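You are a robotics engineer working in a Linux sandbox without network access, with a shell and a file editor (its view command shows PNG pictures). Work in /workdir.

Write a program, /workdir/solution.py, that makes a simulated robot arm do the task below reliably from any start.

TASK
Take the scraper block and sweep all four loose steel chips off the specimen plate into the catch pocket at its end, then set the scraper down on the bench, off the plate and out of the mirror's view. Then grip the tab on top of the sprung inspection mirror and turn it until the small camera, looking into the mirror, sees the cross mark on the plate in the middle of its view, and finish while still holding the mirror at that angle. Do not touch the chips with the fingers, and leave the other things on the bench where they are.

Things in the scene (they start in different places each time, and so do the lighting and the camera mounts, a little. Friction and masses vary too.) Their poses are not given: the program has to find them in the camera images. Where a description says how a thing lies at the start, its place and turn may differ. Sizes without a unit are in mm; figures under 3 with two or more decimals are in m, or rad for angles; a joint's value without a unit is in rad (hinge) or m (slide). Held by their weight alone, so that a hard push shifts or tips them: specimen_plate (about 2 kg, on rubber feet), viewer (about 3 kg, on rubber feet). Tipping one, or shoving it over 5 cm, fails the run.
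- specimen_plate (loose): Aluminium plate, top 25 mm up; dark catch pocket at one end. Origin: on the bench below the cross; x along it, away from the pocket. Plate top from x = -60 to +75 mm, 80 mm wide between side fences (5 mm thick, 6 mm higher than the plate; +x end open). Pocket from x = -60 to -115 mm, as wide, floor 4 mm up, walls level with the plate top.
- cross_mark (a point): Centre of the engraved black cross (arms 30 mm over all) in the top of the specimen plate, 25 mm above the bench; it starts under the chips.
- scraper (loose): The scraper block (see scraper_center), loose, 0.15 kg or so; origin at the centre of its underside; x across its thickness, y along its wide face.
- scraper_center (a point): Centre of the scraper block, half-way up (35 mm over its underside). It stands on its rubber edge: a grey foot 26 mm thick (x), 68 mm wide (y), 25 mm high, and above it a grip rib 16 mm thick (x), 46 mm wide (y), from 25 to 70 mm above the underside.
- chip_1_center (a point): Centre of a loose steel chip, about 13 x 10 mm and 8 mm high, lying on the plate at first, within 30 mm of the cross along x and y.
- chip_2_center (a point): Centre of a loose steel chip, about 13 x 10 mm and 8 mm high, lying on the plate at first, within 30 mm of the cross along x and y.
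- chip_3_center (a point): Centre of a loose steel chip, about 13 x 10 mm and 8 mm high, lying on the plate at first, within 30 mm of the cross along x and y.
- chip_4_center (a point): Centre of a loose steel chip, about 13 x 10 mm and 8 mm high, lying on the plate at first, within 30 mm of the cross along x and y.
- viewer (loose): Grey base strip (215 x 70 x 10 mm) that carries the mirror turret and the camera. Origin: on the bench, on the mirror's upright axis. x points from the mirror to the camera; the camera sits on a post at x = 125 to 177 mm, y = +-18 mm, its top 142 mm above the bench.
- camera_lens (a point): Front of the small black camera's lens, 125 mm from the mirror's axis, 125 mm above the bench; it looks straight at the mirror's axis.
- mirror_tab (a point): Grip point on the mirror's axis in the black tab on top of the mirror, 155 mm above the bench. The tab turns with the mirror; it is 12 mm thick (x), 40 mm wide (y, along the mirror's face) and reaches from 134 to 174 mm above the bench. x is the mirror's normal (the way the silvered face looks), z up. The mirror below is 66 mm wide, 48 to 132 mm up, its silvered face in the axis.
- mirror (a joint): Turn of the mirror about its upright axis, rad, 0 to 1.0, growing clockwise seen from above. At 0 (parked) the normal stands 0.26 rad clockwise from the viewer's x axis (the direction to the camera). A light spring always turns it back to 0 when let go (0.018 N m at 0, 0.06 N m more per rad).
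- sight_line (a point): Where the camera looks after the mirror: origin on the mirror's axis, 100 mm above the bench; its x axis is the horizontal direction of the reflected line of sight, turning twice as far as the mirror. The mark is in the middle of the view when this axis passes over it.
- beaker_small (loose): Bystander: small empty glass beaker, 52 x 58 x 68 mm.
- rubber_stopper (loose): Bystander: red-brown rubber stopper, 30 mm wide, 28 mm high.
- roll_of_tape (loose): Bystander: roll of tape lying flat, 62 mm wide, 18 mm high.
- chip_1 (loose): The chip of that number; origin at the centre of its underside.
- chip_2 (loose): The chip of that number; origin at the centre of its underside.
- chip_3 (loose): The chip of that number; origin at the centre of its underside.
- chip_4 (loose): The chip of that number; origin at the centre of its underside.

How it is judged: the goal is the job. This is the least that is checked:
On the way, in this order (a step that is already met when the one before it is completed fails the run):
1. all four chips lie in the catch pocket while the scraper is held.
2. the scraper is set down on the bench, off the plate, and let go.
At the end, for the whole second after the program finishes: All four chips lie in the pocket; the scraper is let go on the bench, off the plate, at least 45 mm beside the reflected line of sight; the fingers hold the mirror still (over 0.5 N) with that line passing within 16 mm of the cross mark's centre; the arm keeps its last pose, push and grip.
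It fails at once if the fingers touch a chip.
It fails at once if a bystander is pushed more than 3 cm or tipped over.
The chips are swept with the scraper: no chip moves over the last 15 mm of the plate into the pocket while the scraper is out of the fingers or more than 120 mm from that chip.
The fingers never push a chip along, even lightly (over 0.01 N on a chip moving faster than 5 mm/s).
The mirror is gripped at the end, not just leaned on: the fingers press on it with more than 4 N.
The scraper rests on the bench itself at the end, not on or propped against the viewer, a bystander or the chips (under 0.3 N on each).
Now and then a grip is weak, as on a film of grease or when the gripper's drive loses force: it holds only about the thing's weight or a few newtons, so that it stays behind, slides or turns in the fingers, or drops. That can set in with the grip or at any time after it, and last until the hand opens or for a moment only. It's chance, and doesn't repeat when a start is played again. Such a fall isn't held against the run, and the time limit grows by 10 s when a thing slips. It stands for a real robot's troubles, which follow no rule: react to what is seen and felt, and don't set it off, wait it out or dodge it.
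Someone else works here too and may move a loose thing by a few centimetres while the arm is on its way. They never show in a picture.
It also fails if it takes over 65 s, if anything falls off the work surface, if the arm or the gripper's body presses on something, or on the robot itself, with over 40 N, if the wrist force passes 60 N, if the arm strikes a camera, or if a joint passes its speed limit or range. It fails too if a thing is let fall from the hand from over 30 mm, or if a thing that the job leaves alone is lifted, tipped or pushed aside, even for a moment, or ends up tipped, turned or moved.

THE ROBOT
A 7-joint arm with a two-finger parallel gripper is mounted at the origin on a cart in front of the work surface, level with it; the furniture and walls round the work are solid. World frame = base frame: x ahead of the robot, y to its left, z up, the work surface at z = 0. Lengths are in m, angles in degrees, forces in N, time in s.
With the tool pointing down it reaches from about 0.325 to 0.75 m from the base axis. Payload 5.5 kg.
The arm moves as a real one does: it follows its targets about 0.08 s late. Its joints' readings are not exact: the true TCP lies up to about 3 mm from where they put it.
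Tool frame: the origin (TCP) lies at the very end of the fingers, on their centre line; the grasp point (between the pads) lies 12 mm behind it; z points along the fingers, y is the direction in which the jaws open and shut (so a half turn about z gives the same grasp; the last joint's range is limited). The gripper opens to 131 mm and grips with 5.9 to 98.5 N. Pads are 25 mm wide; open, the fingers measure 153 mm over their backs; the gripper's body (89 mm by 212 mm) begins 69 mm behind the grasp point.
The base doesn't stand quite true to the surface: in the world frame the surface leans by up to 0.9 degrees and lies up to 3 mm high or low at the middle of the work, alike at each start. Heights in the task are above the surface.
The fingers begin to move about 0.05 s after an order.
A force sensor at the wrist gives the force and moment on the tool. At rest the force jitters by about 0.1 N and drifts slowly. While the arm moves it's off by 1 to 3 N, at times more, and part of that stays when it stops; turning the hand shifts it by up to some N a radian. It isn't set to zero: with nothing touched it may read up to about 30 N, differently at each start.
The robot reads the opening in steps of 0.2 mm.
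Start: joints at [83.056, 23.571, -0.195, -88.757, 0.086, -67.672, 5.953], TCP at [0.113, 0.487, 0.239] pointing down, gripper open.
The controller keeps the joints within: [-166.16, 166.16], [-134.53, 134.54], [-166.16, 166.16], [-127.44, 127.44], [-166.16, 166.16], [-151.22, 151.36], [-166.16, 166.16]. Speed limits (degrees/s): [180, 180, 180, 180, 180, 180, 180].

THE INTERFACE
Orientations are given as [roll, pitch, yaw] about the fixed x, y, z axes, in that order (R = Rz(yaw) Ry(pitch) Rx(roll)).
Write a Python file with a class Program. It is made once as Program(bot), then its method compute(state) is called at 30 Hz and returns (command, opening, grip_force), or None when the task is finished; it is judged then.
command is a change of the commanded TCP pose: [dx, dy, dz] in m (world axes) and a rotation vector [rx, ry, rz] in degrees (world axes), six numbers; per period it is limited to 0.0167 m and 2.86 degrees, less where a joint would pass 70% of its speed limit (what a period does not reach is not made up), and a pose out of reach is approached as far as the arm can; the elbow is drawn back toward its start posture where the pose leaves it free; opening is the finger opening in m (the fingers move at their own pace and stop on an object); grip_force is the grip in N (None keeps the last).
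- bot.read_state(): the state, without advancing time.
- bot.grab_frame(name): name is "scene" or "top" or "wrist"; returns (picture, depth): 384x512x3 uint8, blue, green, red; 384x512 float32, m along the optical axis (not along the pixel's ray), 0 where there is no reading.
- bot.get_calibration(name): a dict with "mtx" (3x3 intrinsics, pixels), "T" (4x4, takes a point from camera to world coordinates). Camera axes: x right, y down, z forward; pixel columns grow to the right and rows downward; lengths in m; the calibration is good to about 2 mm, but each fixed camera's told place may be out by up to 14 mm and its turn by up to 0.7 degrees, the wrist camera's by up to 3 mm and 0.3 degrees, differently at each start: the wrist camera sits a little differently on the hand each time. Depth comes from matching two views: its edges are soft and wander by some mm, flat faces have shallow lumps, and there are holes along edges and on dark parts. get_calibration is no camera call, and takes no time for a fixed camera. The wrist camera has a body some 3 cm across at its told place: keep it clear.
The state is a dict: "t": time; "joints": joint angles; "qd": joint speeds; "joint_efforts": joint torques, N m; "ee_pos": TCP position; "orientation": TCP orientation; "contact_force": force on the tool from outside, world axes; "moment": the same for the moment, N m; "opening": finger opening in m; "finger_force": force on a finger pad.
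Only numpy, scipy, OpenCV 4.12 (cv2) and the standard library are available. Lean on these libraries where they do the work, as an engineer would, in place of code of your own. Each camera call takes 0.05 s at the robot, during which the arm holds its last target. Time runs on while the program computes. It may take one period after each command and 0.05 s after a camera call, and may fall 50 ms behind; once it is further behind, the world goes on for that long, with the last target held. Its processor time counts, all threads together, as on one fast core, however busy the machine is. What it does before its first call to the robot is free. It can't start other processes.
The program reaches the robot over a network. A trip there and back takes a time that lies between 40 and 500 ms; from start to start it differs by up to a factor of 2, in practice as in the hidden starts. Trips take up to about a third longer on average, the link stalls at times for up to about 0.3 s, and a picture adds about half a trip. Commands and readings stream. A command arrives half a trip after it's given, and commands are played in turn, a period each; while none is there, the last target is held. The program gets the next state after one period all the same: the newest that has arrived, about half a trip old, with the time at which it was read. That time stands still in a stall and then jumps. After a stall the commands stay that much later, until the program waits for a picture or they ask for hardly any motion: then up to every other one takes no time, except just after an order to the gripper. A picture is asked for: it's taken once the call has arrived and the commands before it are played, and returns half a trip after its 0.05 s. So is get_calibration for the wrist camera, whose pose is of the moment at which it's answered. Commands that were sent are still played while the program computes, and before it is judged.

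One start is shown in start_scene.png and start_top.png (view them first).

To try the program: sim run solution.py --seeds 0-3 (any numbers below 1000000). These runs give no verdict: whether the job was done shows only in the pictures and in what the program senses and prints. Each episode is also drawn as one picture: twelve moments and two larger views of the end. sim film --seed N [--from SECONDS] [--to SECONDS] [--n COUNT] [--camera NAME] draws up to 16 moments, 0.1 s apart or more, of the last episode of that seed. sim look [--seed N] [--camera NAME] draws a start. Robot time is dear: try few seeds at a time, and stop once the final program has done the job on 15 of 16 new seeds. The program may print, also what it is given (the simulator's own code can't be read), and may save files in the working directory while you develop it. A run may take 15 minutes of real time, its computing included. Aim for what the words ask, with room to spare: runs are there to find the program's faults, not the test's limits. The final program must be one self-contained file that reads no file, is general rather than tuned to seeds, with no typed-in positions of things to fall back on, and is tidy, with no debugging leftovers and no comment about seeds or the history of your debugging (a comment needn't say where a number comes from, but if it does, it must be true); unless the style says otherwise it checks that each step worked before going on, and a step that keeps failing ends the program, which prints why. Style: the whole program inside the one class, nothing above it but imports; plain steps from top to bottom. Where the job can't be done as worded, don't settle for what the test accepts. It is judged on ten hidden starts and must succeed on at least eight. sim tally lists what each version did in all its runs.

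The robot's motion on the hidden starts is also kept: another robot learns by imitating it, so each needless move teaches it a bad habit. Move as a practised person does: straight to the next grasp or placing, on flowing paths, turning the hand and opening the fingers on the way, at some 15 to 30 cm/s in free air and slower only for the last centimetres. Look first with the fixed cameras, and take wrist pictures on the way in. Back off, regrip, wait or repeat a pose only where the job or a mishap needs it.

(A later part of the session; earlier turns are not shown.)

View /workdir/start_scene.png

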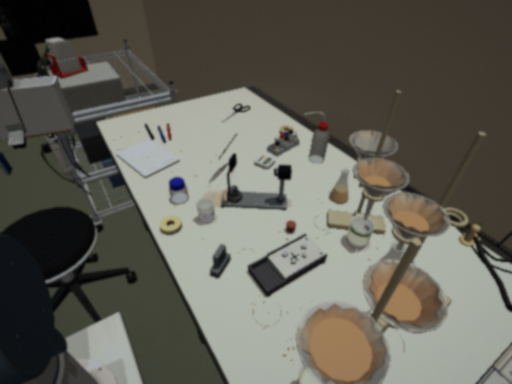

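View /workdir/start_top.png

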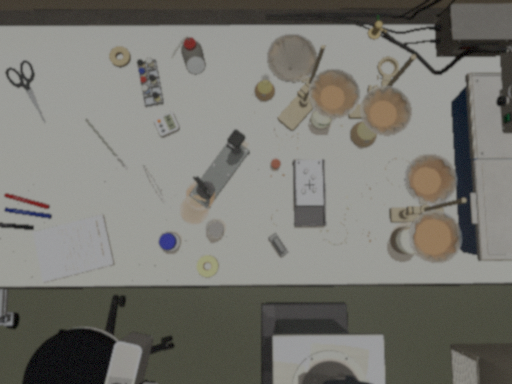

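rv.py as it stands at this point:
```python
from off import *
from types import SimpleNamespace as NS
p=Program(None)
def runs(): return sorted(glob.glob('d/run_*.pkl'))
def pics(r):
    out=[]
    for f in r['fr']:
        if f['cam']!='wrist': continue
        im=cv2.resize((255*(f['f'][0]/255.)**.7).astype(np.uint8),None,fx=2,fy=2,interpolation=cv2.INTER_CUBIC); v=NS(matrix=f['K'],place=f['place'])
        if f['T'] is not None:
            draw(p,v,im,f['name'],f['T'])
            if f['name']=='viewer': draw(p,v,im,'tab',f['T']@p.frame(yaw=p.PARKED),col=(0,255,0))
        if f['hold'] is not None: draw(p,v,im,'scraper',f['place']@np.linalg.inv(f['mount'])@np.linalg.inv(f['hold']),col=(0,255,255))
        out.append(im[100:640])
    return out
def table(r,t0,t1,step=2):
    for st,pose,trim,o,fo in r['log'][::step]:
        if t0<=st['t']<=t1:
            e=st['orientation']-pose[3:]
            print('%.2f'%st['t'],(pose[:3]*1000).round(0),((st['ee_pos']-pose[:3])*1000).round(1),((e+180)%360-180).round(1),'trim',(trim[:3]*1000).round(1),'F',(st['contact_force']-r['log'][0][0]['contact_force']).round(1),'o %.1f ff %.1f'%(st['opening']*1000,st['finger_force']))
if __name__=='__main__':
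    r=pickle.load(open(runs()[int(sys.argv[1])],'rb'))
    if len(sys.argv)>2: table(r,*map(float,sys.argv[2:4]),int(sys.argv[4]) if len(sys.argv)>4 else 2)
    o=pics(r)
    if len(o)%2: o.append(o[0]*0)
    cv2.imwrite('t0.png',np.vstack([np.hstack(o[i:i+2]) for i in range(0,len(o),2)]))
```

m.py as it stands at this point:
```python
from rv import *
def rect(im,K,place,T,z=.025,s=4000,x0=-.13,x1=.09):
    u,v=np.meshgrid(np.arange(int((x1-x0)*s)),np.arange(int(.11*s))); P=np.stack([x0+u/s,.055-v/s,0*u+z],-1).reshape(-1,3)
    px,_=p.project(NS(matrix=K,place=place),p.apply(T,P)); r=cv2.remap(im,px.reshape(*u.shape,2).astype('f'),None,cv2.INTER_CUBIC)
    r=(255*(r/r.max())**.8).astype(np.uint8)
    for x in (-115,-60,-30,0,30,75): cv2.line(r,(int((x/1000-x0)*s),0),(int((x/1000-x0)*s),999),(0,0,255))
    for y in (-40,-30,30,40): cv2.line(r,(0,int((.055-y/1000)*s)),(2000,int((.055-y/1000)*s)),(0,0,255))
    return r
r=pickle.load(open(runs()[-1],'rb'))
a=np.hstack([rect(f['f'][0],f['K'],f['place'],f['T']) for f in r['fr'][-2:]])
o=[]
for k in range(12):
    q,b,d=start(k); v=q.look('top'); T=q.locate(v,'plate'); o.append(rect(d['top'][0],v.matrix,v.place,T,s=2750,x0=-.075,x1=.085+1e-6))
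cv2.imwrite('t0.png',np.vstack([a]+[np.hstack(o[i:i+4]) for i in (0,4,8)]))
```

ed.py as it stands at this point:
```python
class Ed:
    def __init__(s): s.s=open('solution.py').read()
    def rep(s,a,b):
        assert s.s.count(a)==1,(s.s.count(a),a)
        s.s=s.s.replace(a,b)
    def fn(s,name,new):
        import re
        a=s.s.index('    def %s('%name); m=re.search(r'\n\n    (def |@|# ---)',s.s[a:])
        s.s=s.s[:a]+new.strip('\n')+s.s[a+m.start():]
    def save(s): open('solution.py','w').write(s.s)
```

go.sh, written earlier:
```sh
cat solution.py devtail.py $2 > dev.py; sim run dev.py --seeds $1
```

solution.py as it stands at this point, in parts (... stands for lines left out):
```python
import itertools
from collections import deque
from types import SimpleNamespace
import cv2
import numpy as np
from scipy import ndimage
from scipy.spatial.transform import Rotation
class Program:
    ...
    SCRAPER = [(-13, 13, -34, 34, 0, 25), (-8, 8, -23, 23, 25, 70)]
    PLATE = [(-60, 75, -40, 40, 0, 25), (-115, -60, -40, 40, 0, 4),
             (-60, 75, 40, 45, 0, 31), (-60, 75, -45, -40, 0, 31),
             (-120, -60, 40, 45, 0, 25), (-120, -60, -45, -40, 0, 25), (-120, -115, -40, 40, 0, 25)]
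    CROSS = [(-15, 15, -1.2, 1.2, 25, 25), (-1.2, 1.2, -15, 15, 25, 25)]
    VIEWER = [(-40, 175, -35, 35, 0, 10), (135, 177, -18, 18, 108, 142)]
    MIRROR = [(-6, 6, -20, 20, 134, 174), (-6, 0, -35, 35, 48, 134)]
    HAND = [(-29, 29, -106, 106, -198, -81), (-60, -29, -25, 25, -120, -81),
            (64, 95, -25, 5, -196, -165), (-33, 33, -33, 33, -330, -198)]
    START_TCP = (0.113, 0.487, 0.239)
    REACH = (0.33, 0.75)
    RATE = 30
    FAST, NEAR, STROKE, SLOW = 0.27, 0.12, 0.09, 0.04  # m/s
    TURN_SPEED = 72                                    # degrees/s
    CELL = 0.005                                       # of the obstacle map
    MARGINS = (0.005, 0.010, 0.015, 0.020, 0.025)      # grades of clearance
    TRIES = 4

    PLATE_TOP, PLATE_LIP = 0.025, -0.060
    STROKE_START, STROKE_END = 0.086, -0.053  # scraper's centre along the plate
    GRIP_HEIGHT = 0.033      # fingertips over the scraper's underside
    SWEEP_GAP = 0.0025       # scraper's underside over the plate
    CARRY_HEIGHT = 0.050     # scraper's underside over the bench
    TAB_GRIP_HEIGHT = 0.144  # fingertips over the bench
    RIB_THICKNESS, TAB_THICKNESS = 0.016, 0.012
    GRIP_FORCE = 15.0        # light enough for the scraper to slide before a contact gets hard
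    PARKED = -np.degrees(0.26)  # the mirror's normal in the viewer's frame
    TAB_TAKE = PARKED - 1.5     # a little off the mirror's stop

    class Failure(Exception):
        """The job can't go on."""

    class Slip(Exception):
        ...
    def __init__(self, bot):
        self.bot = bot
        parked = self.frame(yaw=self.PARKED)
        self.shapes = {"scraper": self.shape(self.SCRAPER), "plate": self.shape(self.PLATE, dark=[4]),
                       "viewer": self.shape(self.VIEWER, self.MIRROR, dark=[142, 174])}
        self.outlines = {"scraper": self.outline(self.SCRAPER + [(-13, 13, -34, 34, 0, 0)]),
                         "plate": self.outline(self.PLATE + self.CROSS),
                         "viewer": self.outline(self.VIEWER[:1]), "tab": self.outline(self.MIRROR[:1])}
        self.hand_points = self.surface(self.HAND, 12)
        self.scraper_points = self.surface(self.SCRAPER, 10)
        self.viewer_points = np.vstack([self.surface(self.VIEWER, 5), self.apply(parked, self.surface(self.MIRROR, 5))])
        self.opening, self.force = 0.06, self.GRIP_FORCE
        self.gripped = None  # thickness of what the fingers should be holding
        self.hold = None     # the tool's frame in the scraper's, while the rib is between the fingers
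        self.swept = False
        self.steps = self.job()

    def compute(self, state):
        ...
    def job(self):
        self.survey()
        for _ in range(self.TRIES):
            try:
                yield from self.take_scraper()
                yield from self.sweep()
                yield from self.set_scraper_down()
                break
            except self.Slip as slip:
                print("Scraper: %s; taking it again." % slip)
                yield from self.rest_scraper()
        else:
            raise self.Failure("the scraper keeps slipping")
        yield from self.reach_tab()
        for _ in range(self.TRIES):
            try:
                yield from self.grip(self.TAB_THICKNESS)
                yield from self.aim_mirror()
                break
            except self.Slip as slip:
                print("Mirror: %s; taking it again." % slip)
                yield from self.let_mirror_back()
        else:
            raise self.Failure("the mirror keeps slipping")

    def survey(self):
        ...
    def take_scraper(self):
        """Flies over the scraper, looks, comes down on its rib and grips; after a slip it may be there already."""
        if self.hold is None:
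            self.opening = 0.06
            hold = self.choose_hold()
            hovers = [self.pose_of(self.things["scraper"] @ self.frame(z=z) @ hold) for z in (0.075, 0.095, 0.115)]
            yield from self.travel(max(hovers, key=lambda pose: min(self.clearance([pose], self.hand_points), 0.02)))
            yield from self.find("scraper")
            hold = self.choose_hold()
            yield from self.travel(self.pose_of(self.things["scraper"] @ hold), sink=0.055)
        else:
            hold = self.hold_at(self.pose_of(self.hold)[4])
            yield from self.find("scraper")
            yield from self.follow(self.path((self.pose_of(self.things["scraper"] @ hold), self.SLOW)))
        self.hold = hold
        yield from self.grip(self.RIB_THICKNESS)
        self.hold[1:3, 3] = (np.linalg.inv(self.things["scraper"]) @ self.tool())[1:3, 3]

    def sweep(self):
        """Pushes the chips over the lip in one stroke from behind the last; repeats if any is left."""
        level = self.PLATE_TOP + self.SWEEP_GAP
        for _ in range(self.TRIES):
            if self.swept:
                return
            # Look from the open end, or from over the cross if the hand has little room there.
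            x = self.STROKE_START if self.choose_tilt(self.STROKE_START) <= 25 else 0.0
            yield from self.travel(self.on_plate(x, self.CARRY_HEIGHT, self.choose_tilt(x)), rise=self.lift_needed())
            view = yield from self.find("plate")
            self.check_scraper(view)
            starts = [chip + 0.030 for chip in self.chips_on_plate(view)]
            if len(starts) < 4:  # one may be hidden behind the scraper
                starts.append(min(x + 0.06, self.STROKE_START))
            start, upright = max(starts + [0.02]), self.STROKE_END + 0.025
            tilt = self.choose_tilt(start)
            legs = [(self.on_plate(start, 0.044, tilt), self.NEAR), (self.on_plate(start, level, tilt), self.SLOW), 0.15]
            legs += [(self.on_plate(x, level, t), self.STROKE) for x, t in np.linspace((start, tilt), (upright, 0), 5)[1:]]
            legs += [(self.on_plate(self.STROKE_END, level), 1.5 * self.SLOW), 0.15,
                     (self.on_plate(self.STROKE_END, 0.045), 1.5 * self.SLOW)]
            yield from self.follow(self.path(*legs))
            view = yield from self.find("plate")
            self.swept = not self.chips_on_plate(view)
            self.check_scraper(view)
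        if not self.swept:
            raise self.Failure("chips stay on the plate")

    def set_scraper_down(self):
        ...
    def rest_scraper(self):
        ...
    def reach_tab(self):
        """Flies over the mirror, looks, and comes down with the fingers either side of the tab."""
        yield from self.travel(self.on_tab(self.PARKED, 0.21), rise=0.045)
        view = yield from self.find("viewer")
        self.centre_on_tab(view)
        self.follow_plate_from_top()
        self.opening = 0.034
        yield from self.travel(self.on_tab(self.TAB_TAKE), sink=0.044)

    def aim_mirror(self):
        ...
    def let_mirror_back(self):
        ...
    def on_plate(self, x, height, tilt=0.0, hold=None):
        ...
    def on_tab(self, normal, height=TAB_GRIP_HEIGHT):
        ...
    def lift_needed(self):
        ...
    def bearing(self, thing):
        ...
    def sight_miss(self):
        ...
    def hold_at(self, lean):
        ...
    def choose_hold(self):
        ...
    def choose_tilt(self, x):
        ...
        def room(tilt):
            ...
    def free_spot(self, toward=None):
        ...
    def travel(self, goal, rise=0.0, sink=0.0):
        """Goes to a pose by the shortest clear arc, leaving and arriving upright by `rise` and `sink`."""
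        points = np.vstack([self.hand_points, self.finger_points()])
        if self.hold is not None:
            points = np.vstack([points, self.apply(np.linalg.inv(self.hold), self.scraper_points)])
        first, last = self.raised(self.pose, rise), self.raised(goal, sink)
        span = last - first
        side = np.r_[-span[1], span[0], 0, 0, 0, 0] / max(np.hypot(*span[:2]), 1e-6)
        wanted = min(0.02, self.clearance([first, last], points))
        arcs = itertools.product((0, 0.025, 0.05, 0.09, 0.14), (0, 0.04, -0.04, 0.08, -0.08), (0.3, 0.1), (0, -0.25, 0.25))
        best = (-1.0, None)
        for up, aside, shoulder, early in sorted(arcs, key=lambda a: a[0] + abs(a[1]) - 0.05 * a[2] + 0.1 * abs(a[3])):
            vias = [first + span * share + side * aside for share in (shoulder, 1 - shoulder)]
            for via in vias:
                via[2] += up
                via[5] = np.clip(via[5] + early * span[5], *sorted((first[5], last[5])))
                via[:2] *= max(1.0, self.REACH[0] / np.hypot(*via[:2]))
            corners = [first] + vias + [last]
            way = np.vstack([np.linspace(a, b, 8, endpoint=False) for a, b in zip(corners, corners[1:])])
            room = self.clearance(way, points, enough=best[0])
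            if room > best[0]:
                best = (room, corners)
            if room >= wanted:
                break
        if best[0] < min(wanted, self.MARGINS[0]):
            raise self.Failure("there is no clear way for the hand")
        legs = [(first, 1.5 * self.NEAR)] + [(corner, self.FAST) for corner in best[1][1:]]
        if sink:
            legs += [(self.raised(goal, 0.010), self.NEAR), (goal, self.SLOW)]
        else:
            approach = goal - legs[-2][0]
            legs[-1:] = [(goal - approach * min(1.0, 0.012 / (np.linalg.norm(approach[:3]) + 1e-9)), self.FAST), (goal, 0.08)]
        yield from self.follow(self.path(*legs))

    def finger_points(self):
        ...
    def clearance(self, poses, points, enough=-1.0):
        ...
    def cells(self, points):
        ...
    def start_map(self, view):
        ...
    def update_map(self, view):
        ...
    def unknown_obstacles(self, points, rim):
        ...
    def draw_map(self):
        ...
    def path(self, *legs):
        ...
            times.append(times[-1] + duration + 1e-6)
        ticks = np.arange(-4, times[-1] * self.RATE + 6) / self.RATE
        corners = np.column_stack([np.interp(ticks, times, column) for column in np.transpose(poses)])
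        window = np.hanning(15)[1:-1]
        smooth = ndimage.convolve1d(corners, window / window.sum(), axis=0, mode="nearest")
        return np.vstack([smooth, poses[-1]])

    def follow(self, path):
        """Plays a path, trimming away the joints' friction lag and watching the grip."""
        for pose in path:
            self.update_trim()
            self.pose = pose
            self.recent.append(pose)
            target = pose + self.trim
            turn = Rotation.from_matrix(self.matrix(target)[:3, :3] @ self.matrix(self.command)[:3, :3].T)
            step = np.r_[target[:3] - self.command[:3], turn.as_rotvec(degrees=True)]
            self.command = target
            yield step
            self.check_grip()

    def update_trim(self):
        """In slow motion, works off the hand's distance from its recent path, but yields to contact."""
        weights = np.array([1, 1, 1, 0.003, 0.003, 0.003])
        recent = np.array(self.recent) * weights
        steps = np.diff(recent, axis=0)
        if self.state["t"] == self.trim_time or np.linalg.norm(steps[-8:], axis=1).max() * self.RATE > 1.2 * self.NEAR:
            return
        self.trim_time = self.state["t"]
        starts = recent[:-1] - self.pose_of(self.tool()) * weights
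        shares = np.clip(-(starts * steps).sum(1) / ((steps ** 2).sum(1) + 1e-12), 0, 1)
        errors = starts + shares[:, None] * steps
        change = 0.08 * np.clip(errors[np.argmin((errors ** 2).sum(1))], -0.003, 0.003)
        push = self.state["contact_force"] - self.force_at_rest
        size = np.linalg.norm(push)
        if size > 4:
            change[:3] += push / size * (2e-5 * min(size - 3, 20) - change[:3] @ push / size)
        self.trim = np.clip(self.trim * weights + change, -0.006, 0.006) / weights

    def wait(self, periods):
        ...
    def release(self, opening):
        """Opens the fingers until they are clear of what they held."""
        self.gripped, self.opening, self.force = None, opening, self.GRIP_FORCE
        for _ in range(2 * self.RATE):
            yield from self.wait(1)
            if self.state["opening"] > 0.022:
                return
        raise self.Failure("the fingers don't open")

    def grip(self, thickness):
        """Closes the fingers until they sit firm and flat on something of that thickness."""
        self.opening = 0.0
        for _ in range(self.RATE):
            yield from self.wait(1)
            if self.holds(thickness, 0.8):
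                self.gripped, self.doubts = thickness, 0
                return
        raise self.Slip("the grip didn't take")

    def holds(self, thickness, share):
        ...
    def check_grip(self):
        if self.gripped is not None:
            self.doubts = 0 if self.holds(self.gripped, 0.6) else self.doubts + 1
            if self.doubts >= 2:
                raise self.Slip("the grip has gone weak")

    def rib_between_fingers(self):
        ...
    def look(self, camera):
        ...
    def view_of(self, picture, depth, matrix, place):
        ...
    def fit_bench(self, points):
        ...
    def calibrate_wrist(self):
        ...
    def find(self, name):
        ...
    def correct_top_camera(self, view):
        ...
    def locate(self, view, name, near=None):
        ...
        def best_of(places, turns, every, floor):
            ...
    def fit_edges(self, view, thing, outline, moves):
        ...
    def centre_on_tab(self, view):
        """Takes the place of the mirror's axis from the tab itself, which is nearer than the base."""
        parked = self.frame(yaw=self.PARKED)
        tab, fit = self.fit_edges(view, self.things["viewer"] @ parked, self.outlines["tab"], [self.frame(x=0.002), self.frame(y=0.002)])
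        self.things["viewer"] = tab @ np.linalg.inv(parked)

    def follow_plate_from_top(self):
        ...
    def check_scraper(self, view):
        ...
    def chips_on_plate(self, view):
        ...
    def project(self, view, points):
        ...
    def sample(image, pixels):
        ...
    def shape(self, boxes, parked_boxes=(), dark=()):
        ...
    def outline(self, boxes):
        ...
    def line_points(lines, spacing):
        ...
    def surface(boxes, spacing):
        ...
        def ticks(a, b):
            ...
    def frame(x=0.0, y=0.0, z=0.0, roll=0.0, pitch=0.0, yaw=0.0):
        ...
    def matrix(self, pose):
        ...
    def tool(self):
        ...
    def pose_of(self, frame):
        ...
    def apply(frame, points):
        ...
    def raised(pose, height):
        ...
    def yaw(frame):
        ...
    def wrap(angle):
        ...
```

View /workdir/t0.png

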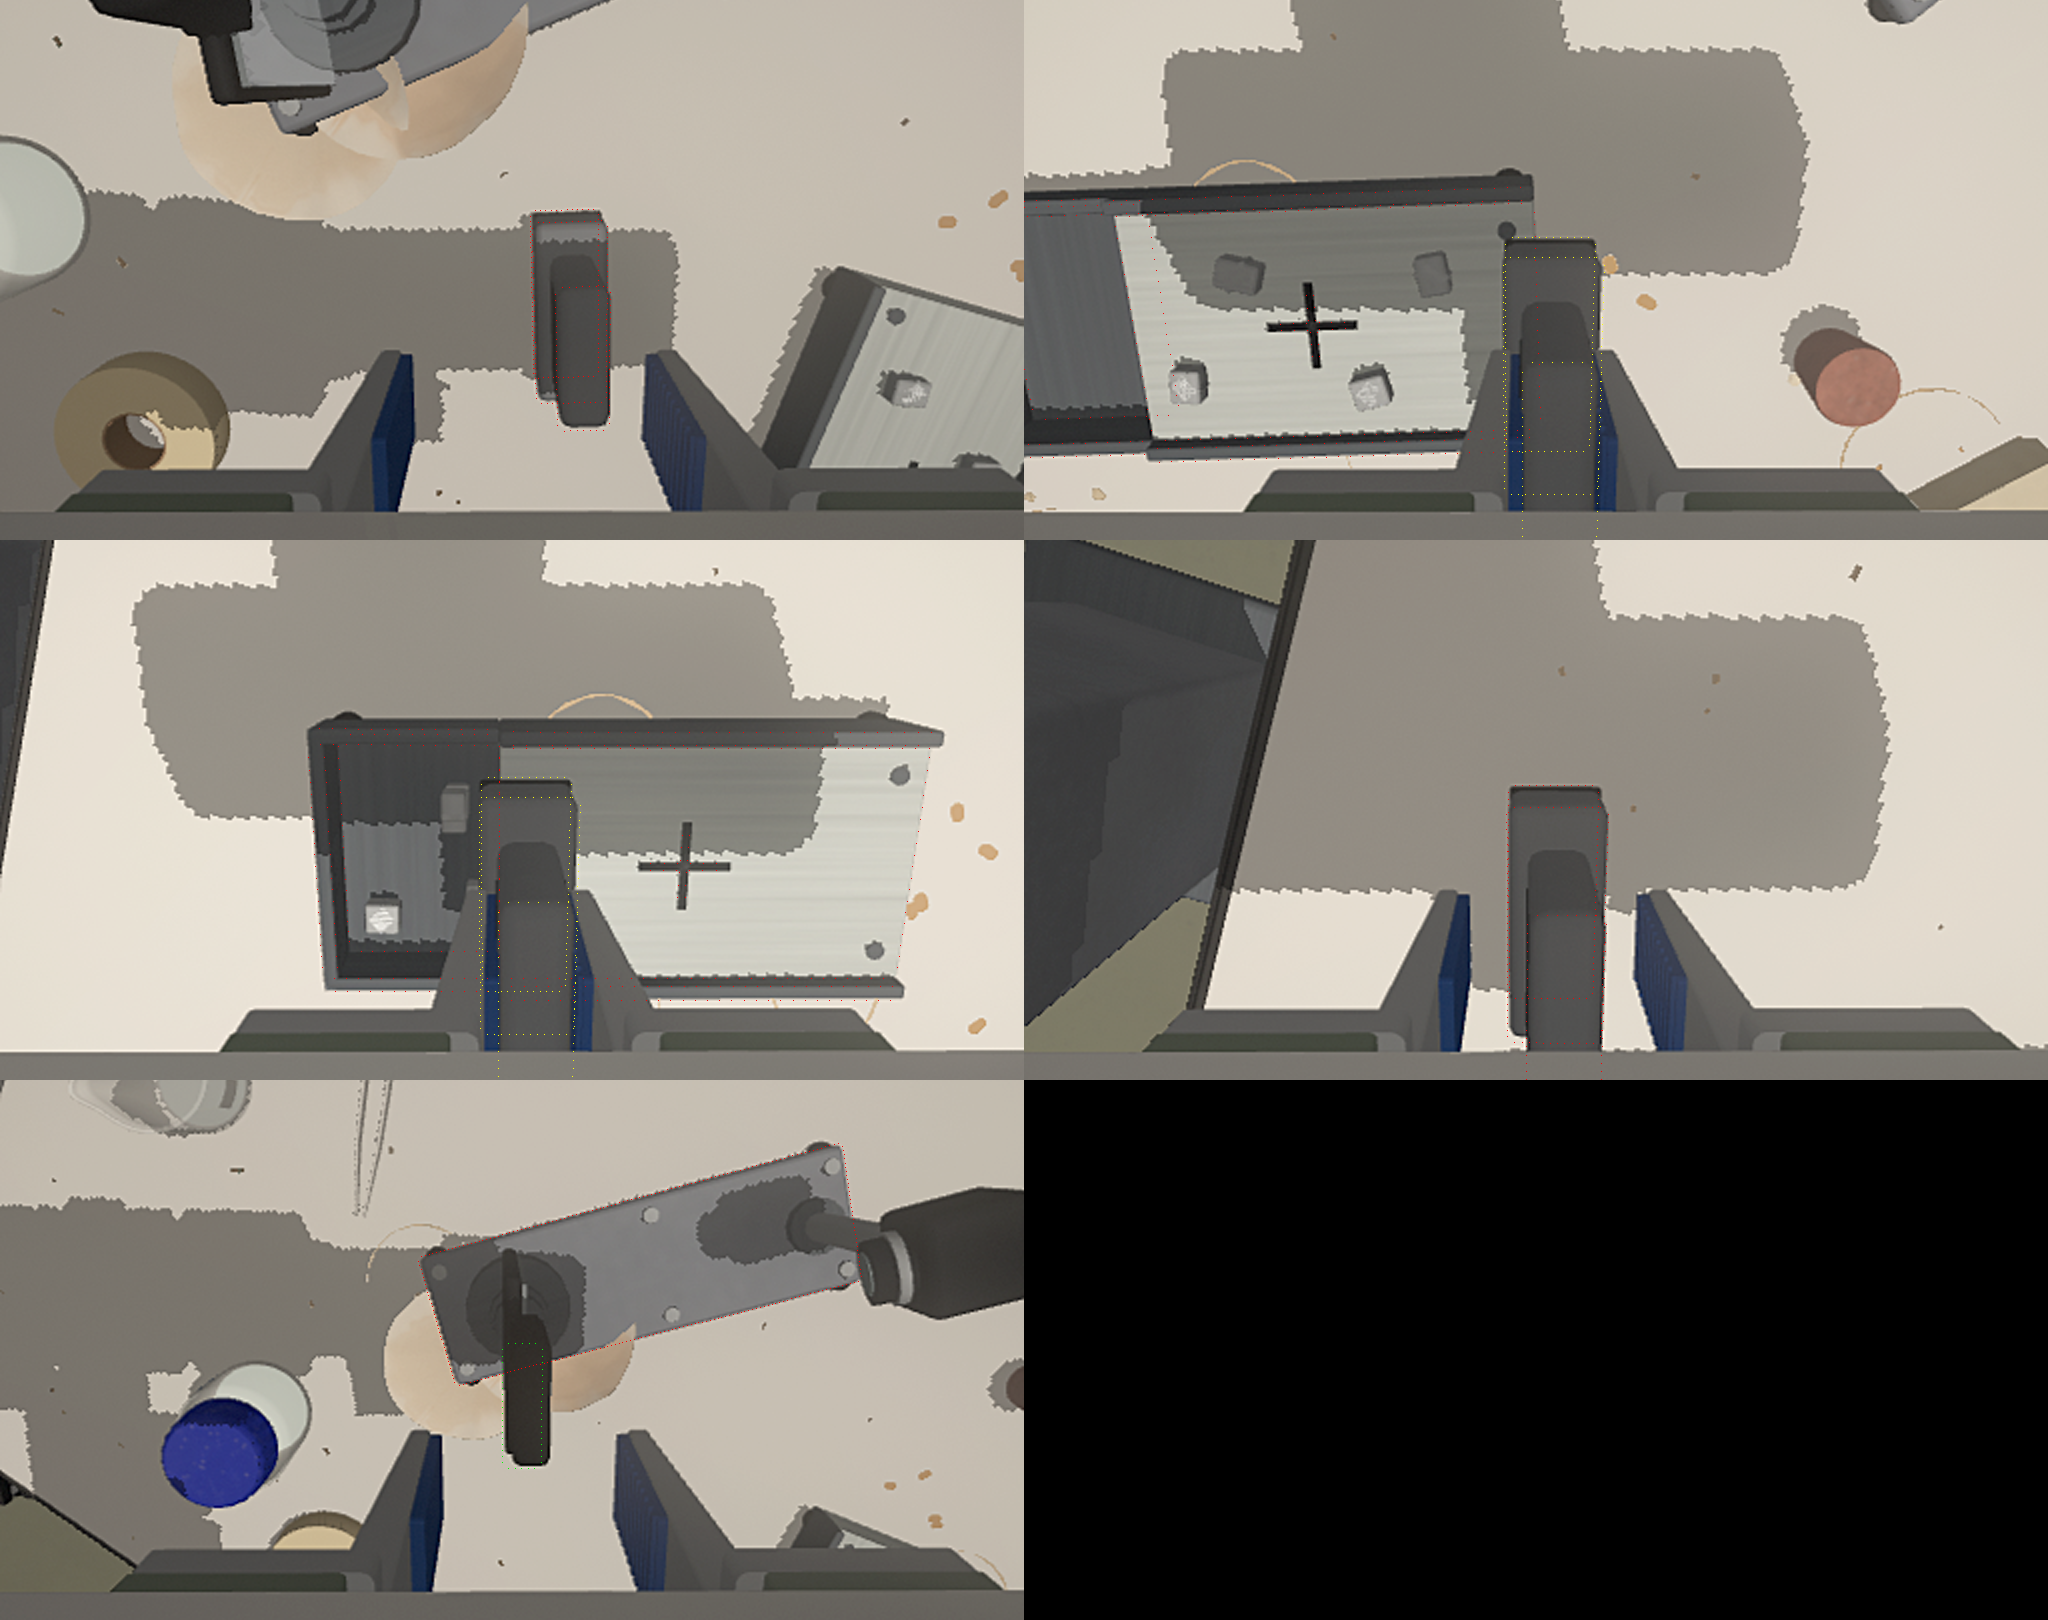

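```bash
cd /workdir; cat > m.py <<'E'
from rv import *
r=pickle.load(open(runs()[-1],'rb'))
for a,b in ((3.8,4.6),(7.1,8.0),(14.7,15.4)):
  for st,pose,trim,o,fo in r['log'][::2]:
    if a<st['t']<b: print('%.2f'%st['t'],round(pose[2]*1000,1),((st['ee_pos']-pose[:3]-trim[:3])*1000).round(1),st['joints'].round(2),st['joint_efforts'].round(1))
  print()
E
python3 m.py
```

View /workdir/pics/film_16_1.png

```text
3.85 35.0 [-0.6  0.3  4. ] [ 33.74  46.76  -2.21 -85.16   2.72 -48.75  -5.74] [-12.  -58.9   2.9   9.9  -5.4   1.9   0.8]
3.91 34.0 [-0.3  0.2  2.7] [ 33.66  46.91  -2.11 -85.27   2.62 -48.42  -5.63] [-11.7 -57.3   3.2   9.5  -5.3   2.    0.7]
3.98 33.7 [0.2 0.1 1.2] [ 33.55  47.04  -1.98 -85.38   2.5  -48.12  -5.5 ] [-11.4 -56.1   3.4   9.3  -5.3   2.    0.7]
4.04 33.6 [0.4 0.1 0.3] [ 33.48  47.08  -1.89 -85.45   2.4  -47.98  -5.4 ] [-11.4 -56.    3.4   9.2  -5.3   2.    0.7]
4.12 33.6 [ 0.5  0.1 -0.2] [ 33.4   47.09  -1.76 -85.52   2.28 -47.89  -5.28] [-11.6 -58.    3.4   9.2  -5.3   2.    0.7]
4.18 33.6 [ 0.5 -0.  -0.6] [ 33.33  47.09  -1.65 -85.57   2.17 -47.86  -5.19] [-11.8 -63.4   3.6   8.7  -5.3   2.1   0.7]
4.25 33.6 [ 0.3 -0.2 -1.1] [ 33.26  47.09  -1.54 -85.62   2.07 -47.85  -5.1 ] [-11.7 -69.3   3.5   9.   -5.3   2.1   0.7]
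4.32 33.6 [ 0.  -0.3 -1.6] [ 33.2   47.08  -1.44 -85.67   1.97 -47.84  -5.02] [-11.8 -76.8   3.5   8.9  -5.3   2.1   0.7]
4.38 33.6 [-0.3 -0.5 -2.2] [ 33.13  47.09  -1.33 -85.71   1.87 -47.84  -4.94] [-11.8 -86.1   3.5   8.9  -5.3   2.1   0.7]
4.45 33.9 [-0.5 -0.8 -2.9] [ 33.07  47.08  -1.23 -85.75   1.76 -47.83  -4.87] [-11.2 -97.4   3.8   8.8  -5.2   2.    0.7]
4.50 35.5 [-0.6 -0.9 -4.5] [ 33.03  47.07  -1.17 -85.77   1.69 -47.84  -4.82] [ -11.9 -107.2    4.1    8.1   -5.2    2.2    0.7]
4.58 39.8 [-0.7 -1.  -9.1] [ 32.96  47.03  -1.05 -85.82   1.58 -47.83  -4.73] [ -11.7 -110.5    4.1    8.3   -5.2    1.6    0.7]

7.12 62.1 [0.7 0.7 6. ] [  9.96  43.19  13.39 -84.06 -11.02 -54.58 -81.48] [  9.5 -50.6 -17.8  12.3   2.    2.2  -0.7]
7.20 60.3 [0.7 0.4 4.6] [ 10.12  43.5   13.08 -84.08 -10.9  -54.2  -81.61] [ 10.7 -53.2 -17.7  10.9   2.    2.2  -0.7]
7.26 59.2 [1.1 0.3 3.3] [ 10.25  43.72  12.86 -84.1  -10.81 -53.93 -81.7 ] [ 11.1 -54.9 -17.7  11.    2.1   2.1  -0.7]
7.33 58.8 [2.2 0.6 1.5] [ 10.39  43.94  12.62 -84.13 -10.69 -53.66 -81.82] [ 11.1 -57.7 -17.9  11.    2.1   2.1  -0.7]
7.39 58.7 [4.9 1.4 0. ] [ 10.53  44.08  12.39 -84.17 -10.55 -53.44 -81.95] [ 11.4 -61.6 -18.7   9.7   2.2   2.2  -0.7]
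7.46 58.8 [ 8.5  2.6 -0.9] [ 10.68  44.09  12.13 -84.32 -10.36 -53.2  -82.09] [ 11.9 -76.6 -19.8   7.5   2.4   2.3  -0.7]
7.53 58.8 [11.5  3.7 -2.7] [ 10.86  44.07  11.8  -84.72 -10.11 -52.84 -82.27] [  11.8 -118.4  -20.1    4.5    2.7    2.2   -0.7]
7.60 58.9 [15.2  5.  -3.6] [ 11.1   43.79  11.35 -85.41  -9.79 -52.06 -82.5 ] [  11.6 -115.7  -20.9   -0.8    3.7   -0.4   -0.7]
7.66 58.9 [16.8  5.6 -3.6] [ 11.31  43.41  10.96 -86.23  -9.45 -51.55 -82.72] [  11.2 -109.1  -20.3    0.8    3.5   -0.8   -0.7]
7.72 58.9 [14.9  5.  -4.3] [ 11.56  42.88  10.44 -87.45  -8.98 -51.   -82.96] [  10.5 -105.   -19.4    5.5    2.5    1.6   -0.7]
7.80 59.0 [13.3  4.4 -4.1] [ 11.84  42.3    9.9  -88.67  -8.5  -50.41 -83.24] [  10.8 -108.5  -19.2    7.3    2.5    1.    -0.7]
7.87 59.0 [11.2  3.7 -4.6] [ 12.08  41.76   9.42 -89.88  -8.05 -49.9  -83.49] [  11.2 -110.7  -19.    10.3    2.1    3.    -0.7]
7.93 59.1 [11.5  3.8 -3.8] [ 12.33  41.17   8.94 -90.97  -7.63 -49.24 -83.75] [  11.5 -109.9  -19.3    9.3    2.2    2.4   -0.7]

14.74 145.0 [ 0.4 -0.1  2.7] [ 37.77  50.62   3.48 -55.16  -2.32 -74.67   1.07] [-12.1 -64.8   4.5  14.9  -5.9   2.    0.7]
14.80 144.7 [ 0.5 -0.1  1.4] [ 37.69  50.62   3.66 -55.36  -2.47 -74.46   1.16] [-12.1 -64.7   4.6  14.7  -5.8   2.    0.7]
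14.87 144.7 [ 0.6 -0.   0.3] [ 37.59  50.62   3.88 -55.54  -2.65 -74.31   1.26] [-12.1 -70.8   4.8  14.4  -5.8   2.    0.7]
14.94 144.7 [ 0.4 -0.1 -0.9] [ 37.47  50.62   4.14 -55.69  -2.85 -74.23   1.37] [-12.  -81.2   4.8  14.2  -5.8   2.1   0.7]
15.01 144.7 [ 0.2 -0.3 -2. ] [ 37.37  50.62   4.37 -55.81  -3.03 -74.2    1.47] [-11.9 -92.9   4.7  14.1  -5.8   2.1   0.7]
15.06 144.7 [-0.  -0.5 -2.8] [ 37.29  50.62   4.53 -55.88  -3.16 -74.19   1.54] [ -11.9 -103.2    4.7   13.9   -5.8    2.1    0.7]
15.13 144.7 [ 0.1 -1.3 -4.1] [ 37.19  50.62   4.77 -56.01  -3.45 -74.16   1.65] [ -12.  -122.3    4.9   14.    -5.2    2.2    0.7]
15.21 144.7 [ 0.9 -2.7 -4.4] [ 37.    50.56   4.95 -56.1   -3.6  -74.13   1.75] [  -5.5 -122.7    7.6   13.1   -5.3    2.1    0.7]
15.27 144.7 [ 0.6 -2.6 -4.4] [ 36.94  50.47   5.13 -56.23  -3.77 -74.07   1.82] [  -9.4 -122.6    7.5   14.9   -3.5    1.5    0.7]
15.34 144.7 [ 0.2 -2.8 -4. ] [ 36.81  50.37   5.35 -56.39  -3.9  -74.     2.  ] [  -7.  -123.     6.7   16.8   -4.1    1.1    0.7]
```

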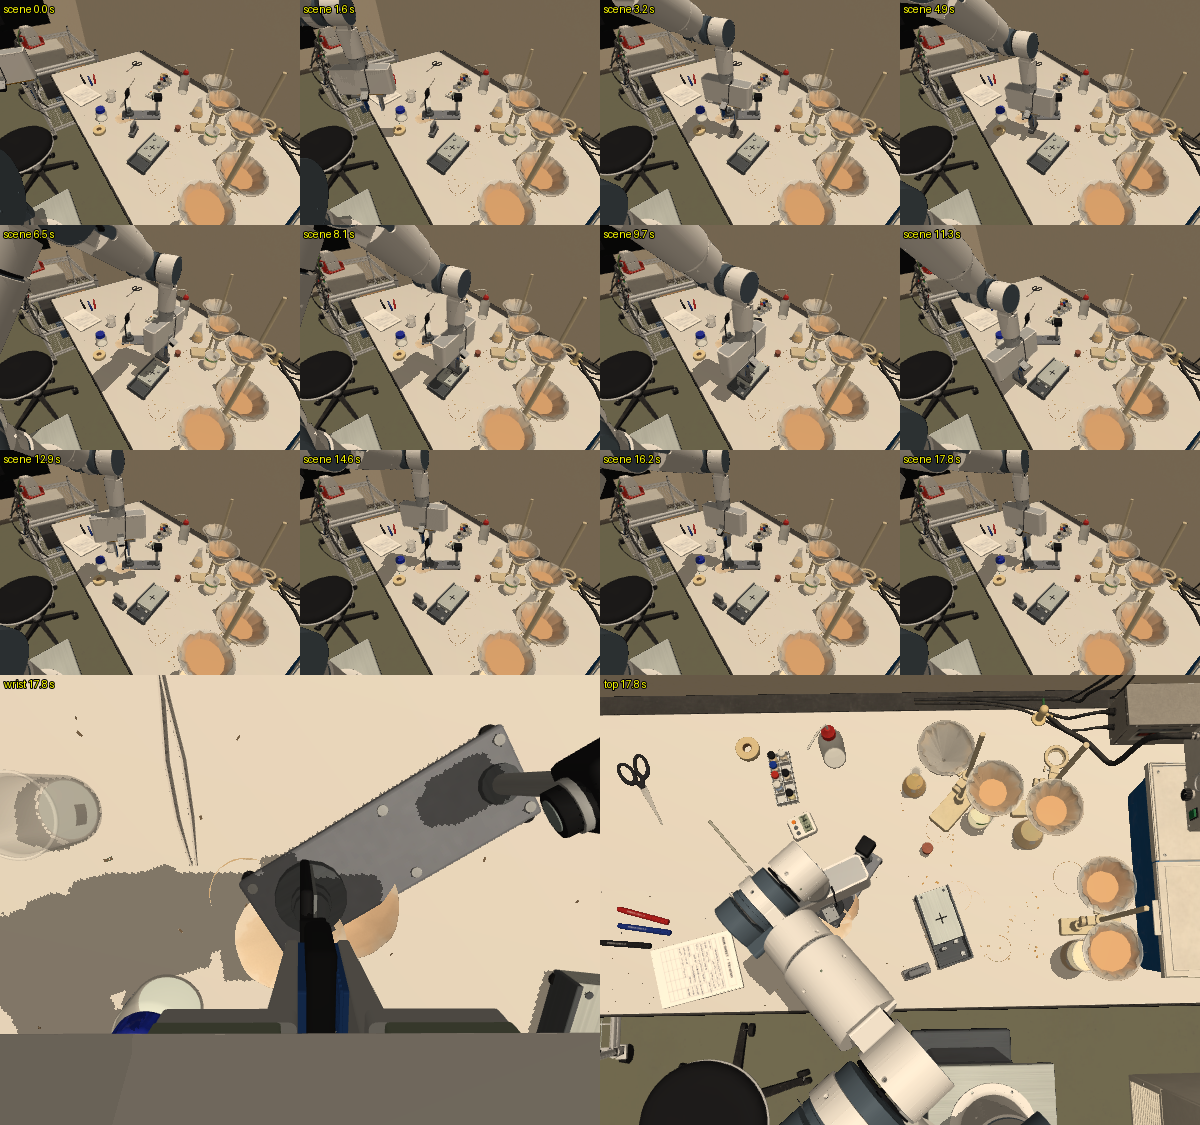

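```bash
cd /workdir; python3 - <<'E'
from ed import Ed
e=Ed()
e.rep("self.outline(self.PLATE + self.CROSS)","self.outline([box for box in self.PLATE if box[5] >= 25] + self.CROSS)")
e.rep('''self.outline(self.MIRROR[:1])}''','''self.line_points([((6, -18, 174), (6, 18, 174)), ((-5, -20, 174), (5, -20, 174))], 1)}''')
e.rep("[self.frame(x=0.002), self.frame(y=0.002)]","[self.frame(x=0.004), self.frame(y=0.003)]")
e.rep("SWEEP_GAP = 0.0025 ","SWEEP_GAP = 0.003  ")
e.rep('''            yield from self.follow(self.path(*legs))
            view = yield from self.find("plate")
''','''            path = self.path(*legs)
            # The hand sags for a moment when the shoulder joint reverses at the start of the stroke.
            along = path[:, :3] @ self.things["plate"][:3, 0]
            lowered = np.argmax(path[:, 2] < legs[1][0][2] + 0.002)
            travelled = np.where(np.arange(len(path)) < lowered, 0, along[lowered] - along)
            yield from self.follow(path, np.interp(travelled, (0, 0.006, 0.03, 0.055), (0, 0.003, 0.003, 0)))
            view = yield from self.find("plate")
''')
e.rep('''    def follow(self, path):
        """Plays a path, trimming away the joints' friction lag and watching the grip."""
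        for pose in path:''','''    def follow(self, path, sags=itertools.repeat(0.0)):
        """Plays a path, trimming away the joints' friction lag and any foreseen sag, and watches the grip."""
        for pose, sag in zip(path, sags):''')
e.rep("target = pose + self.trim","target = self.raised(pose, sag) + self.trim")
e.rep('''        push = self.state''','''        if self.gripped == self.TAB_THICKNESS:  # the mirror's bearing decides where the hand is
            change[:3] = 0
        push = self.state''')
e.rep('''                yield from self.grip(self.TAB_THICKNESS)
''','''                yield from self.grip(self.TAB_THICKNESS, self.TAB_FORCE)
''')
e.rep("self.grip(self.RIB_THICKNESS)","self.grip(self.RIB_THICKNESS, self.RIB_FORCE)")
e.rep("    GRIP_FORCE = 15.0        # light enough for the scraper to slide before a contact gets hard","    RIB_FORCE, TAB_FORCE = 15.0, 11.0  # light, so that the pads slide before a contact gets hard")
e.rep("0.06, self.GRIP_FORCE","0.06, self.RIB_FORCE")
e.rep("self.gripped, self.opening, self.force = None, opening, self.GRIP_FORCE","self.gripped, self.opening = None, opening")
e.rep("def grip(self, thickness):","def grip(self, thickness, force):")
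e.rep("        self.opening = 0.0\n","        self.opening, self.force = 0.0, force\n")
e.rep("self.holds(self.gripped, 0.6)","self.holds(self.gripped, 0.65)")
e.rep('''cross."""
        for _ in range(self.TRIES):
            normal''','''cross."""
        self.trim[:3] = self.state["ee_pos"] - self.pose[:3]  # stay where the tab has been gripped
        for _ in range(self.TRIES):
            normal''')
e.save()
E
cat >> rv.py <<'E'
E
cat > sm.py <<'E'
from rv import *
for fn in runs()[-int(sys.argv[1]):]:
    r=pickle.load(open(fn,'rb')); L=r['log']; t=np.array([l[0]['t'] for l in L]); F=np.array([l[0]['contact_force'] for l in L])
    fr=[f for f in r['fr'] if f['cam']=='wrist']; pl=[f for f in fr if f['name']=='plate' and f['T'] is not None]; vw=[f for f in fr if f['name']=='viewer']
    print(fn)
    if len(pl)>=2:
        a,b=pl[-2:]; I=np.linalg.inv(a['T']); o=[]
        for l in L:
            st=l[0]
            if a['st']['t']<st['t']<b['st']['t']:
                S=I@p.frame(*st['ee_pos'],*st['orientation'])@np.linalg.inv(a['hold']); q=p.apply(S,np.array([-.013,0,0]))*1000
                if q[2]<34: o.append([q[0],q[1],q[2]-25,*(st['contact_force']-a['st']['contact_force'])[1:]])
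        print(np.array(o)[::3].T.round(1))
    if vw:
        m=t>vw[-1]['st']['t']+1; print(' tab F',(F[m]-vw[-1]['st']['contact_force'])[::4].T.round(0))
E
sh go.sh 6-9; python3 sm.py 4
```

```text
seed 6: ran (18.92 s, 0.21 s of it while the program computed)
  peaks (forces smoothed over 0.04 s; joint_speed as a share of its limit): {'wrist_N': 23.28, 'joint_speed': 0.65}
  printed:
      top shift [-5.   5.  -0.7]
    3.0 wrist scraper c0.15 f0.63 ('d', array([ 5.7,  4.6, -0.1]), np.float64(0.3)) err [0.6 2.4 0.5] mv [ 0.5  0.3 -0.9] pose [180.1   0.6  44.7]
    6.5 wrist plate c0.21 f0.70 ('d', array([ 8.7, -0.7,  0.9]), np.float64(-0.5)) err [ 0.6 -0.6  0.3] mv [ 0.6  0.2 -1. ] pose [180.6  -0.   85.5]
      rib [1084.    -1.5   70.2] hold [ 0.  -0.3 32.4]
      chips [-27.0, 46.0]
    10.0 wrist plate c0.20 f0.69 ('d', array([ 0.3,  0.1, -0.1]), np.float64(-0.0)) err [ 0.1 -1.9  2.6] mv [ 0.4 -1.   0.3] pose [180.5   0.2  84.9]
      chips []
      rib [1075.    -1.2   70.1] hold [ 0.  -0.3 32.4]
    12.1 wrist scraper c0.19 f0.70 ('d', array([-1.5,  0.2, -0.2]), np.float64(0.2)) err [-0.1 -1.2  0.4] mv [-0.1 -0.2 -0.2] pose [180.5   0.1  84.9]
    14.0 wrist viewer c0.29 f0.72 ('d', array([7. , 2.2, 0.7]), np.float64(-0.2)) err [-1.5  0.6  0.5] mv [ 0.6  0.4 -0.7] pose [180.5   0.3  52.7]
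      tab [3.2 1.1]
    14.2 top plate c0.24 f0.46 ('d', array([-1. ,  0.1, -0.3]), np.float64(0.3)) err [-0.6  0.   0.2] mv [ 0.6  0.4 -0.7] pose [180.5   0.3  52.7]
    Done: chips in the pocket, scraper on the bench, mirror held on the cross.
    miss mm 0.5 open 0.01188 ff 11.0 t 17.3417
seed 7: ran (17.85 s, 0.35 s of it while the program computed)
  peaks (forces smoothed over 0.04 s; joint_speed as a share of its limit): {'wrist_N': 21.06, 'joint_speed': 0.67}
  printed:
      top shift [-10.    0.    2.8]
    3.2 wrist scraper c0.16 f0.56 ('d', array([ 6.9,  0.1, -0. ]), np.float64(-0.1)) err [0.7 2.2 1.1] mv [ 0.3 -0.3 -0.3] pose [180.   -0.2 103.8]
    6.5 wrist plate c0.18 f0.66 ('d', array([ 9.3, -1.3, -0.7]), np.float64(-0.5)) err [-0.1 -0.8  0.9] mv [ 0.8 -0.5 -0.2] pose [175.3   0.2  79.5]
      rib [953.   -0.9  70.4] hold [ 0.  -0.3 33.7]
      chips [16.0, 24.0]
    9.7 wrist plate c0.21 f0.64 ('d', array([ 0.2, -0.2,  0.3]), np.float64(-0.0)) err [ 0.4 -0.3  1.2] mv [ 0.2 -1.4 -0.1] pose [180.4   0.2  79. ]
      chips []
      rib [971.   -0.4  70.5] hold [ 0.  -0.3 33.7]
    11.8 wrist scraper c0.20 f0.61 ('d', array([-0.3,  1.2,  0.3]), np.float64(0.2)) err [-0.5  1.1  0.8] mv [-0.1  0.1 -0.1] pose [180.3   0.2  79. ]
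    13.9 wrist viewer c0.26 f0.74 ('d', array([7. , 2.1, 0.3]), np.float64(-0.2)) err [-1.1  0.5  0.9] mv [-0.3  1.1 -0.5] pose [180.2   0.3  53.7]
      tab [2.6 0.6]
    14.0 top plate c0.19 f0.54 ('d', array([ 0.7, -0.2,  0.2]), np.float64(0.2)) err [-0.6  0.5  1.3] mv [-0.3  1.1 -0.5] pose [180.2   0.3  53.7]
    Done: chips in the pocket, scraper on the bench, mirror held on the cross.
    miss mm 0.7 open 0.01188 ff 11.0 t 16.4583
seed 8: ran (18.78 s, 0.27 s of it while the program computed)
  peaks (forces smoothed over 0.04 s; joint_speed as a share of its limit): {'wrist_N': 17.53, 'joint_speed': 0.35}; upsets: ['scraper was moved 16 mm at 2.0 s']
  printed:
      top shift [10.1 15.  -4. ]
    3.3 wrist scraper c0.20 f0.63 ('d', array([2.7, 2.3, 0. ]), np.float64(7.0)) err [0.2 0.  0.1] mv [-0.1 -0.  -0. ] pose [180.3  23.3 148. ]
    7.1 wrist plate c0.23 f0.67 ('d', array([-3.6, -7.9,  0.3]), np.float64(-0.0)) err [-0.8  0.5 -0.6] mv [ 0.1 -0.5  0. ] pose [180.2  15.6 101.4]
      rib [713.   -1.9  69.4] hold [ 0.  -0.2 36.8]
      chips [17.0, -22.0, 56.0, -35.0]
    10.5 wrist plate c0.19 f0.61 ('d', array([-0.3, -0.6,  0.5]), np.float64(0.1)) err [ 0.6 -0.4  0.3] mv [ 0.6 -0.2  0.4] pose [180.2  15.9 101.4]
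      chips []
      rib [716.   -1.6  69.4] hold [ 0.  -0.2 36.8]
    12.7 wrist scraper c0.19 f0.60 ('d', array([-1.6,  1.4, -0.2]), np.float64(0.6)) err [-0.7  0.1 -0.4] mv [-0.2 -0.1 -0. ] pose [180.2  15.9 101.4]
    14.7 wrist viewer c0.25 f0.67 ('d', array([-7.9, -6. ,  0. ]), np.float64(0.4)) err [-0.7 -0.5  0.4] mv [ 1.3 -0.4 -0.6] pose [180.4  -0.   42.8]
      tab [2.  1.7]
    14.9 top plate c0.21 f0.52 ('d', array([1.6, 0.3, 0.6]), np.float64(0.0)) err [-0.  -0.4  0.9] mv [ 1.3 -0.4 -0.6] pose [180.4  -0.   42.8]
    Done: chips in the pocket, scraper on the bench, mirror held on the cross.
    miss mm 1.4 open 0.012045 ff 11.0 t 17.425
seed 9: ran (18.63 s, 0.31 s of it while the program computed)
  peaks (forces smoothed over 0.04 s; joint_speed as a share of its limit): {'wrist_N': 16.55, 'joint_speed': 0.43}; upsets: ['scraper was moved 22 mm at 2.0 s']
  printed:
      top shift [-20.  -10.   -1.3]
    2.9 wrist scraper c0.13 f0.61 ('d', array([-11.6,  -6. ,   0.1]), np.float64(1.0)) err [0.  1.2 0.3] mv [-0.   0.  -1.2] pose [180.1   7.5 165.4]
    6.8 wrist plate c0.22 f0.56 ('d', array([13.2,  3.4,  0.8]), np.float64(0.4)) err [ 0.7  0.4 -0.6] mv [ 0.  -0.6  0.1] pose [175.5   7.6 100.1]
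      rib [882.   -1.1  69.2] hold [ 0.   0.3 34.6]
      chips [-36.0, 50.0, -19.0, 11.0]
    10.1 wrist plate c0.19 f0.54 ('d', array([-0. , -0.4,  0.5]), np.float64(0.0)) err [ 0.  -0.8  0.2] mv [ 0.  -0.3  0.1] pose [180.3   7.7 101.2]
      chips []
      rib [876.   -1.2  69.3] hold [ 0.   0.3 34.6]
    11.9 wrist scraper c0.21 f0.56 ('d', array([-1.3,  0. , -0.7]), np.float64(-0.1)) err [-0.5  0.1 -0.2] mv [-0.2 -0.1 -0.3] pose [180.3   7.8 101.2]
    14.5 wrist viewer c0.29 f0.63 ('d', array([6.5, 8.3, 0.5]), np.float64(1.0)) err [-0.7  0.2 -1.5] mv [ 1.3 -0.4 -0.6] pose [180.6   0.2  45.4]
      tab [2.3 1.2]
    14.6 top plate c0.21 f0.52 ('d', array([ 0.3, -0. ,  0.1]), np.float64(0.3)) err [-0.5 -0.2 -1.7] mv [ 1.3 -0.4 -0.6] pose [180.6   0.2  45.4]
    Done: chips in the pocket, scraper on the bench, mirror held on the cross.
    miss mm 2.3 open 0.01188 ff 11.0 t 17.2333
seed 6 drawn, picture: /workdir/pics/film_20_6.png
seed 7 drawn, picture: /workdir/pics/film_20_7.png
seed 8 drawn, picture: /workdir/pics/film_20_8.png
seed 9 drawn, picture: /workdir/pics/film_20_9.png
4 run
d/run_1799215217399666551.pkl
[[ 65.4  63.2  55.2  47.5  36.7  26.4  15.1   3.7  -5.3 -16.6 -26.6 -37.3 -45.1 -49.9 -57.5 -63.3 -65.8 -66.5]
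 [  1.4  -1.9  -3.1  -3.1  -2.3  -1.6  -1.5  -1.1  -0.6  -0.4  -0.2  -0.1  -0.2  -0.3  -1.    1.6   0.4  -0.3]
 [  8.5   5.   -0.4   0.    0.3   1.3   1.    0.5   2.9   2.7   2.5   2.    1.4   1.4   0.7   1.7   4.2   6.6]
 [  0.6  -0.3   0.3  -0.6  -0.5  -0.4  -1.1   0.6   0.8  -0.3  -0.2  -0.3  -0.3   1.2  -1.3   0.2  -0.3  -0.1]
 [  1.4   0.3   7.8   1.2   0.7   1.    0.5  -0.6   1.2  -0.2   2.3   0.2   0.3   1.6   1.1   0.7   0.7  -0.1]]
 tab F [[ -0.   1.   0.   0.   0.  -0.  -3.  -6.  -5.  -4.   2.   8.  10.  10.   6.   4.   5.   4.]
 [  0.   1.   0.   1.   1.  -1.   0.   1.   2.   1.   3.   3.   2.   2.   1.  -0.  -0.  -1.]
 [  1.  -0.   0.   0.  -0.   8.  16.  24.  19.  17.   8.  -2. -10. -11. -13.  -8. -16. -21.]]
d/run_1799215217577074697.pkl
[[ 48.2  48.   46.7  38.9  31.8  20.6   9.6  -2.1 -14.6 -23.9 -35.7 -43.7 -49.5 -57.3 -64.  -65.9 -66.8]
 [  5.5   4.    1.4  -7.   -7.2  -7.2  -7.3  -7.3  -7.1  -6.6  -6.8  -7.   -6.   -6.7  -4.   -1.5   0.3]
 [  8.6   6.    3.7  -0.2   0.4   1.7   2.5   2.2   1.6   3.9   2.6   1.5   0.9   0.9   1.8   3.6   5.7]
 [ -0.4   1.4   1.    2.3   3.    0.4   1.4   1.5  -0.8   0.7   0.3   1.2   0.5  -2.   -0.    0.9   0.4]
 [  0.3   0.5  -0.9   0.8   0.5   2.4  -0.   -0.2  -2.   -0.9  -0.2   0.6   0.8   1.7  -0.5  -0.4  -1.1]]
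 tab F [[ 0.  1.  1.  1.  0. -6. -4. -5. -1.  3.  7.  6.]
 [ 0. -0.  0. -1. -1. -0. -1.  1.  3.  3.  3.  3.]
 [ 2.  0.  1. -1.  6. 20. 20. 21. 15.  4. -7. -8.]]
d/run_1799215220333012110.pkl
[[ 67.   66.4  65.6  61.4  53.4  45.5  38.   28.6  19.3   8.9  -0.5  -8.5 -18.3 -27.6 -36.4 -44.1 -50.  -55.5 -61.3 -65.6 -66.3 -66.3]
 [  0.2  -0.1  -0.1  -0.1   0.3   1.1   1.7   1.7  -0.3  -1.4  -1.7  -1.1  -0.4  -0.1  -0.   -0.   -0.   -0.2  -0.3  -0.1   0.2   0.5]
 [  8.4   4.7   2.7   0.9   2.    3.6   4.4   3.8   2.9   1.8   1.9   2.5   3.    3.1   3.    3.    3.    3.    3.1   3.3   4.2   7.3]
 [ -0.2  -0.2  -0.1   0.2   0.5   0.3   0.2   0.8  -0.3   0.3  -0.5  -1.3   0.7   0.3  -0.4   0.2  -0.7  -0.7  -0.1   0.2  -0.4  -0. ]
 [ -0.1  -0.1   0.5  -0.1  -1.3   0.1   0.   -0.1   0.1  -0.4  -1.5   1.5  -0.5   0.5  -0.1  -0.9  -0.8   0.3   0.4  -0.4  -0.9  -0.5]]
 tab F [[ -1.  -0.  -1.  -0.  -4.  -3.  -1.  -1.   0.   0.   2.   3.   2.]
 [  0.   1.  -0.  -0.  -0.  -0.  -0.  -0.  -0.   1.   1.   1.   0.]
 [  0.   1.   1.   1.  14.  10.   7.   7.   4.  -4. -10. -15. -16.]]
d/run_1799215221273453848.pkl
[[ 74.   72.   67.6  59.9  53.3  45.5  35.6  27.2  18.8   9.    0.4  -7.8 -17.7 -26.8 -34.8 -43.2 -49.2 -55.6 -60.9 -64.4 -66.4 -65.5]
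 [  1.3   0.8  -0.1  -0.4   1.2   0.7   0.2  -0.2  -0.4  -0.3  -0.1   0.    0.1   0.   -0.   -0.    0.   -0.   -0.1  -0.1   0.    0.4]
 [  8.    5.2   3.3   2.5   3.6   4.8   4.4   3.4   2.7   2.7   3.2   3.4   3.4   3.3   3.2   3.1   3.1   3.    3.    3.    3.8   6.1]
 [  0.1  -0.6   0.4  -2.   -0.2  -0.5   0.2   0.1  -0.2   1.   -0.   -0.3  -0.1  -0.9   0.2   0.2  -0.4   0.3  -0.8   0.   -0.7   0.4]
 [ -0.1  -0.4  -0.2   0.7   0.4   1.2  -0.1   0.5   0.6   0.1  -0.9  -0.6   0.5   0.5   0.1   0.1  -1.4   0.1  -0.1   0.5  -0.1   0.2]]
 tab F [[  1.   0.  -0.   3.   2.  -4.  -3.  -3.  -2.   2.   3.   1.   0.]
 [ -1.  -0.  -0.  -4.  -2.   0.  -1.   0.   0.   1.   1.   0.   1.]
 [ -1.   1.   0.  -5. -11.  11.   7.   7.   6.  -8. -15. -12.  -6.]]
```

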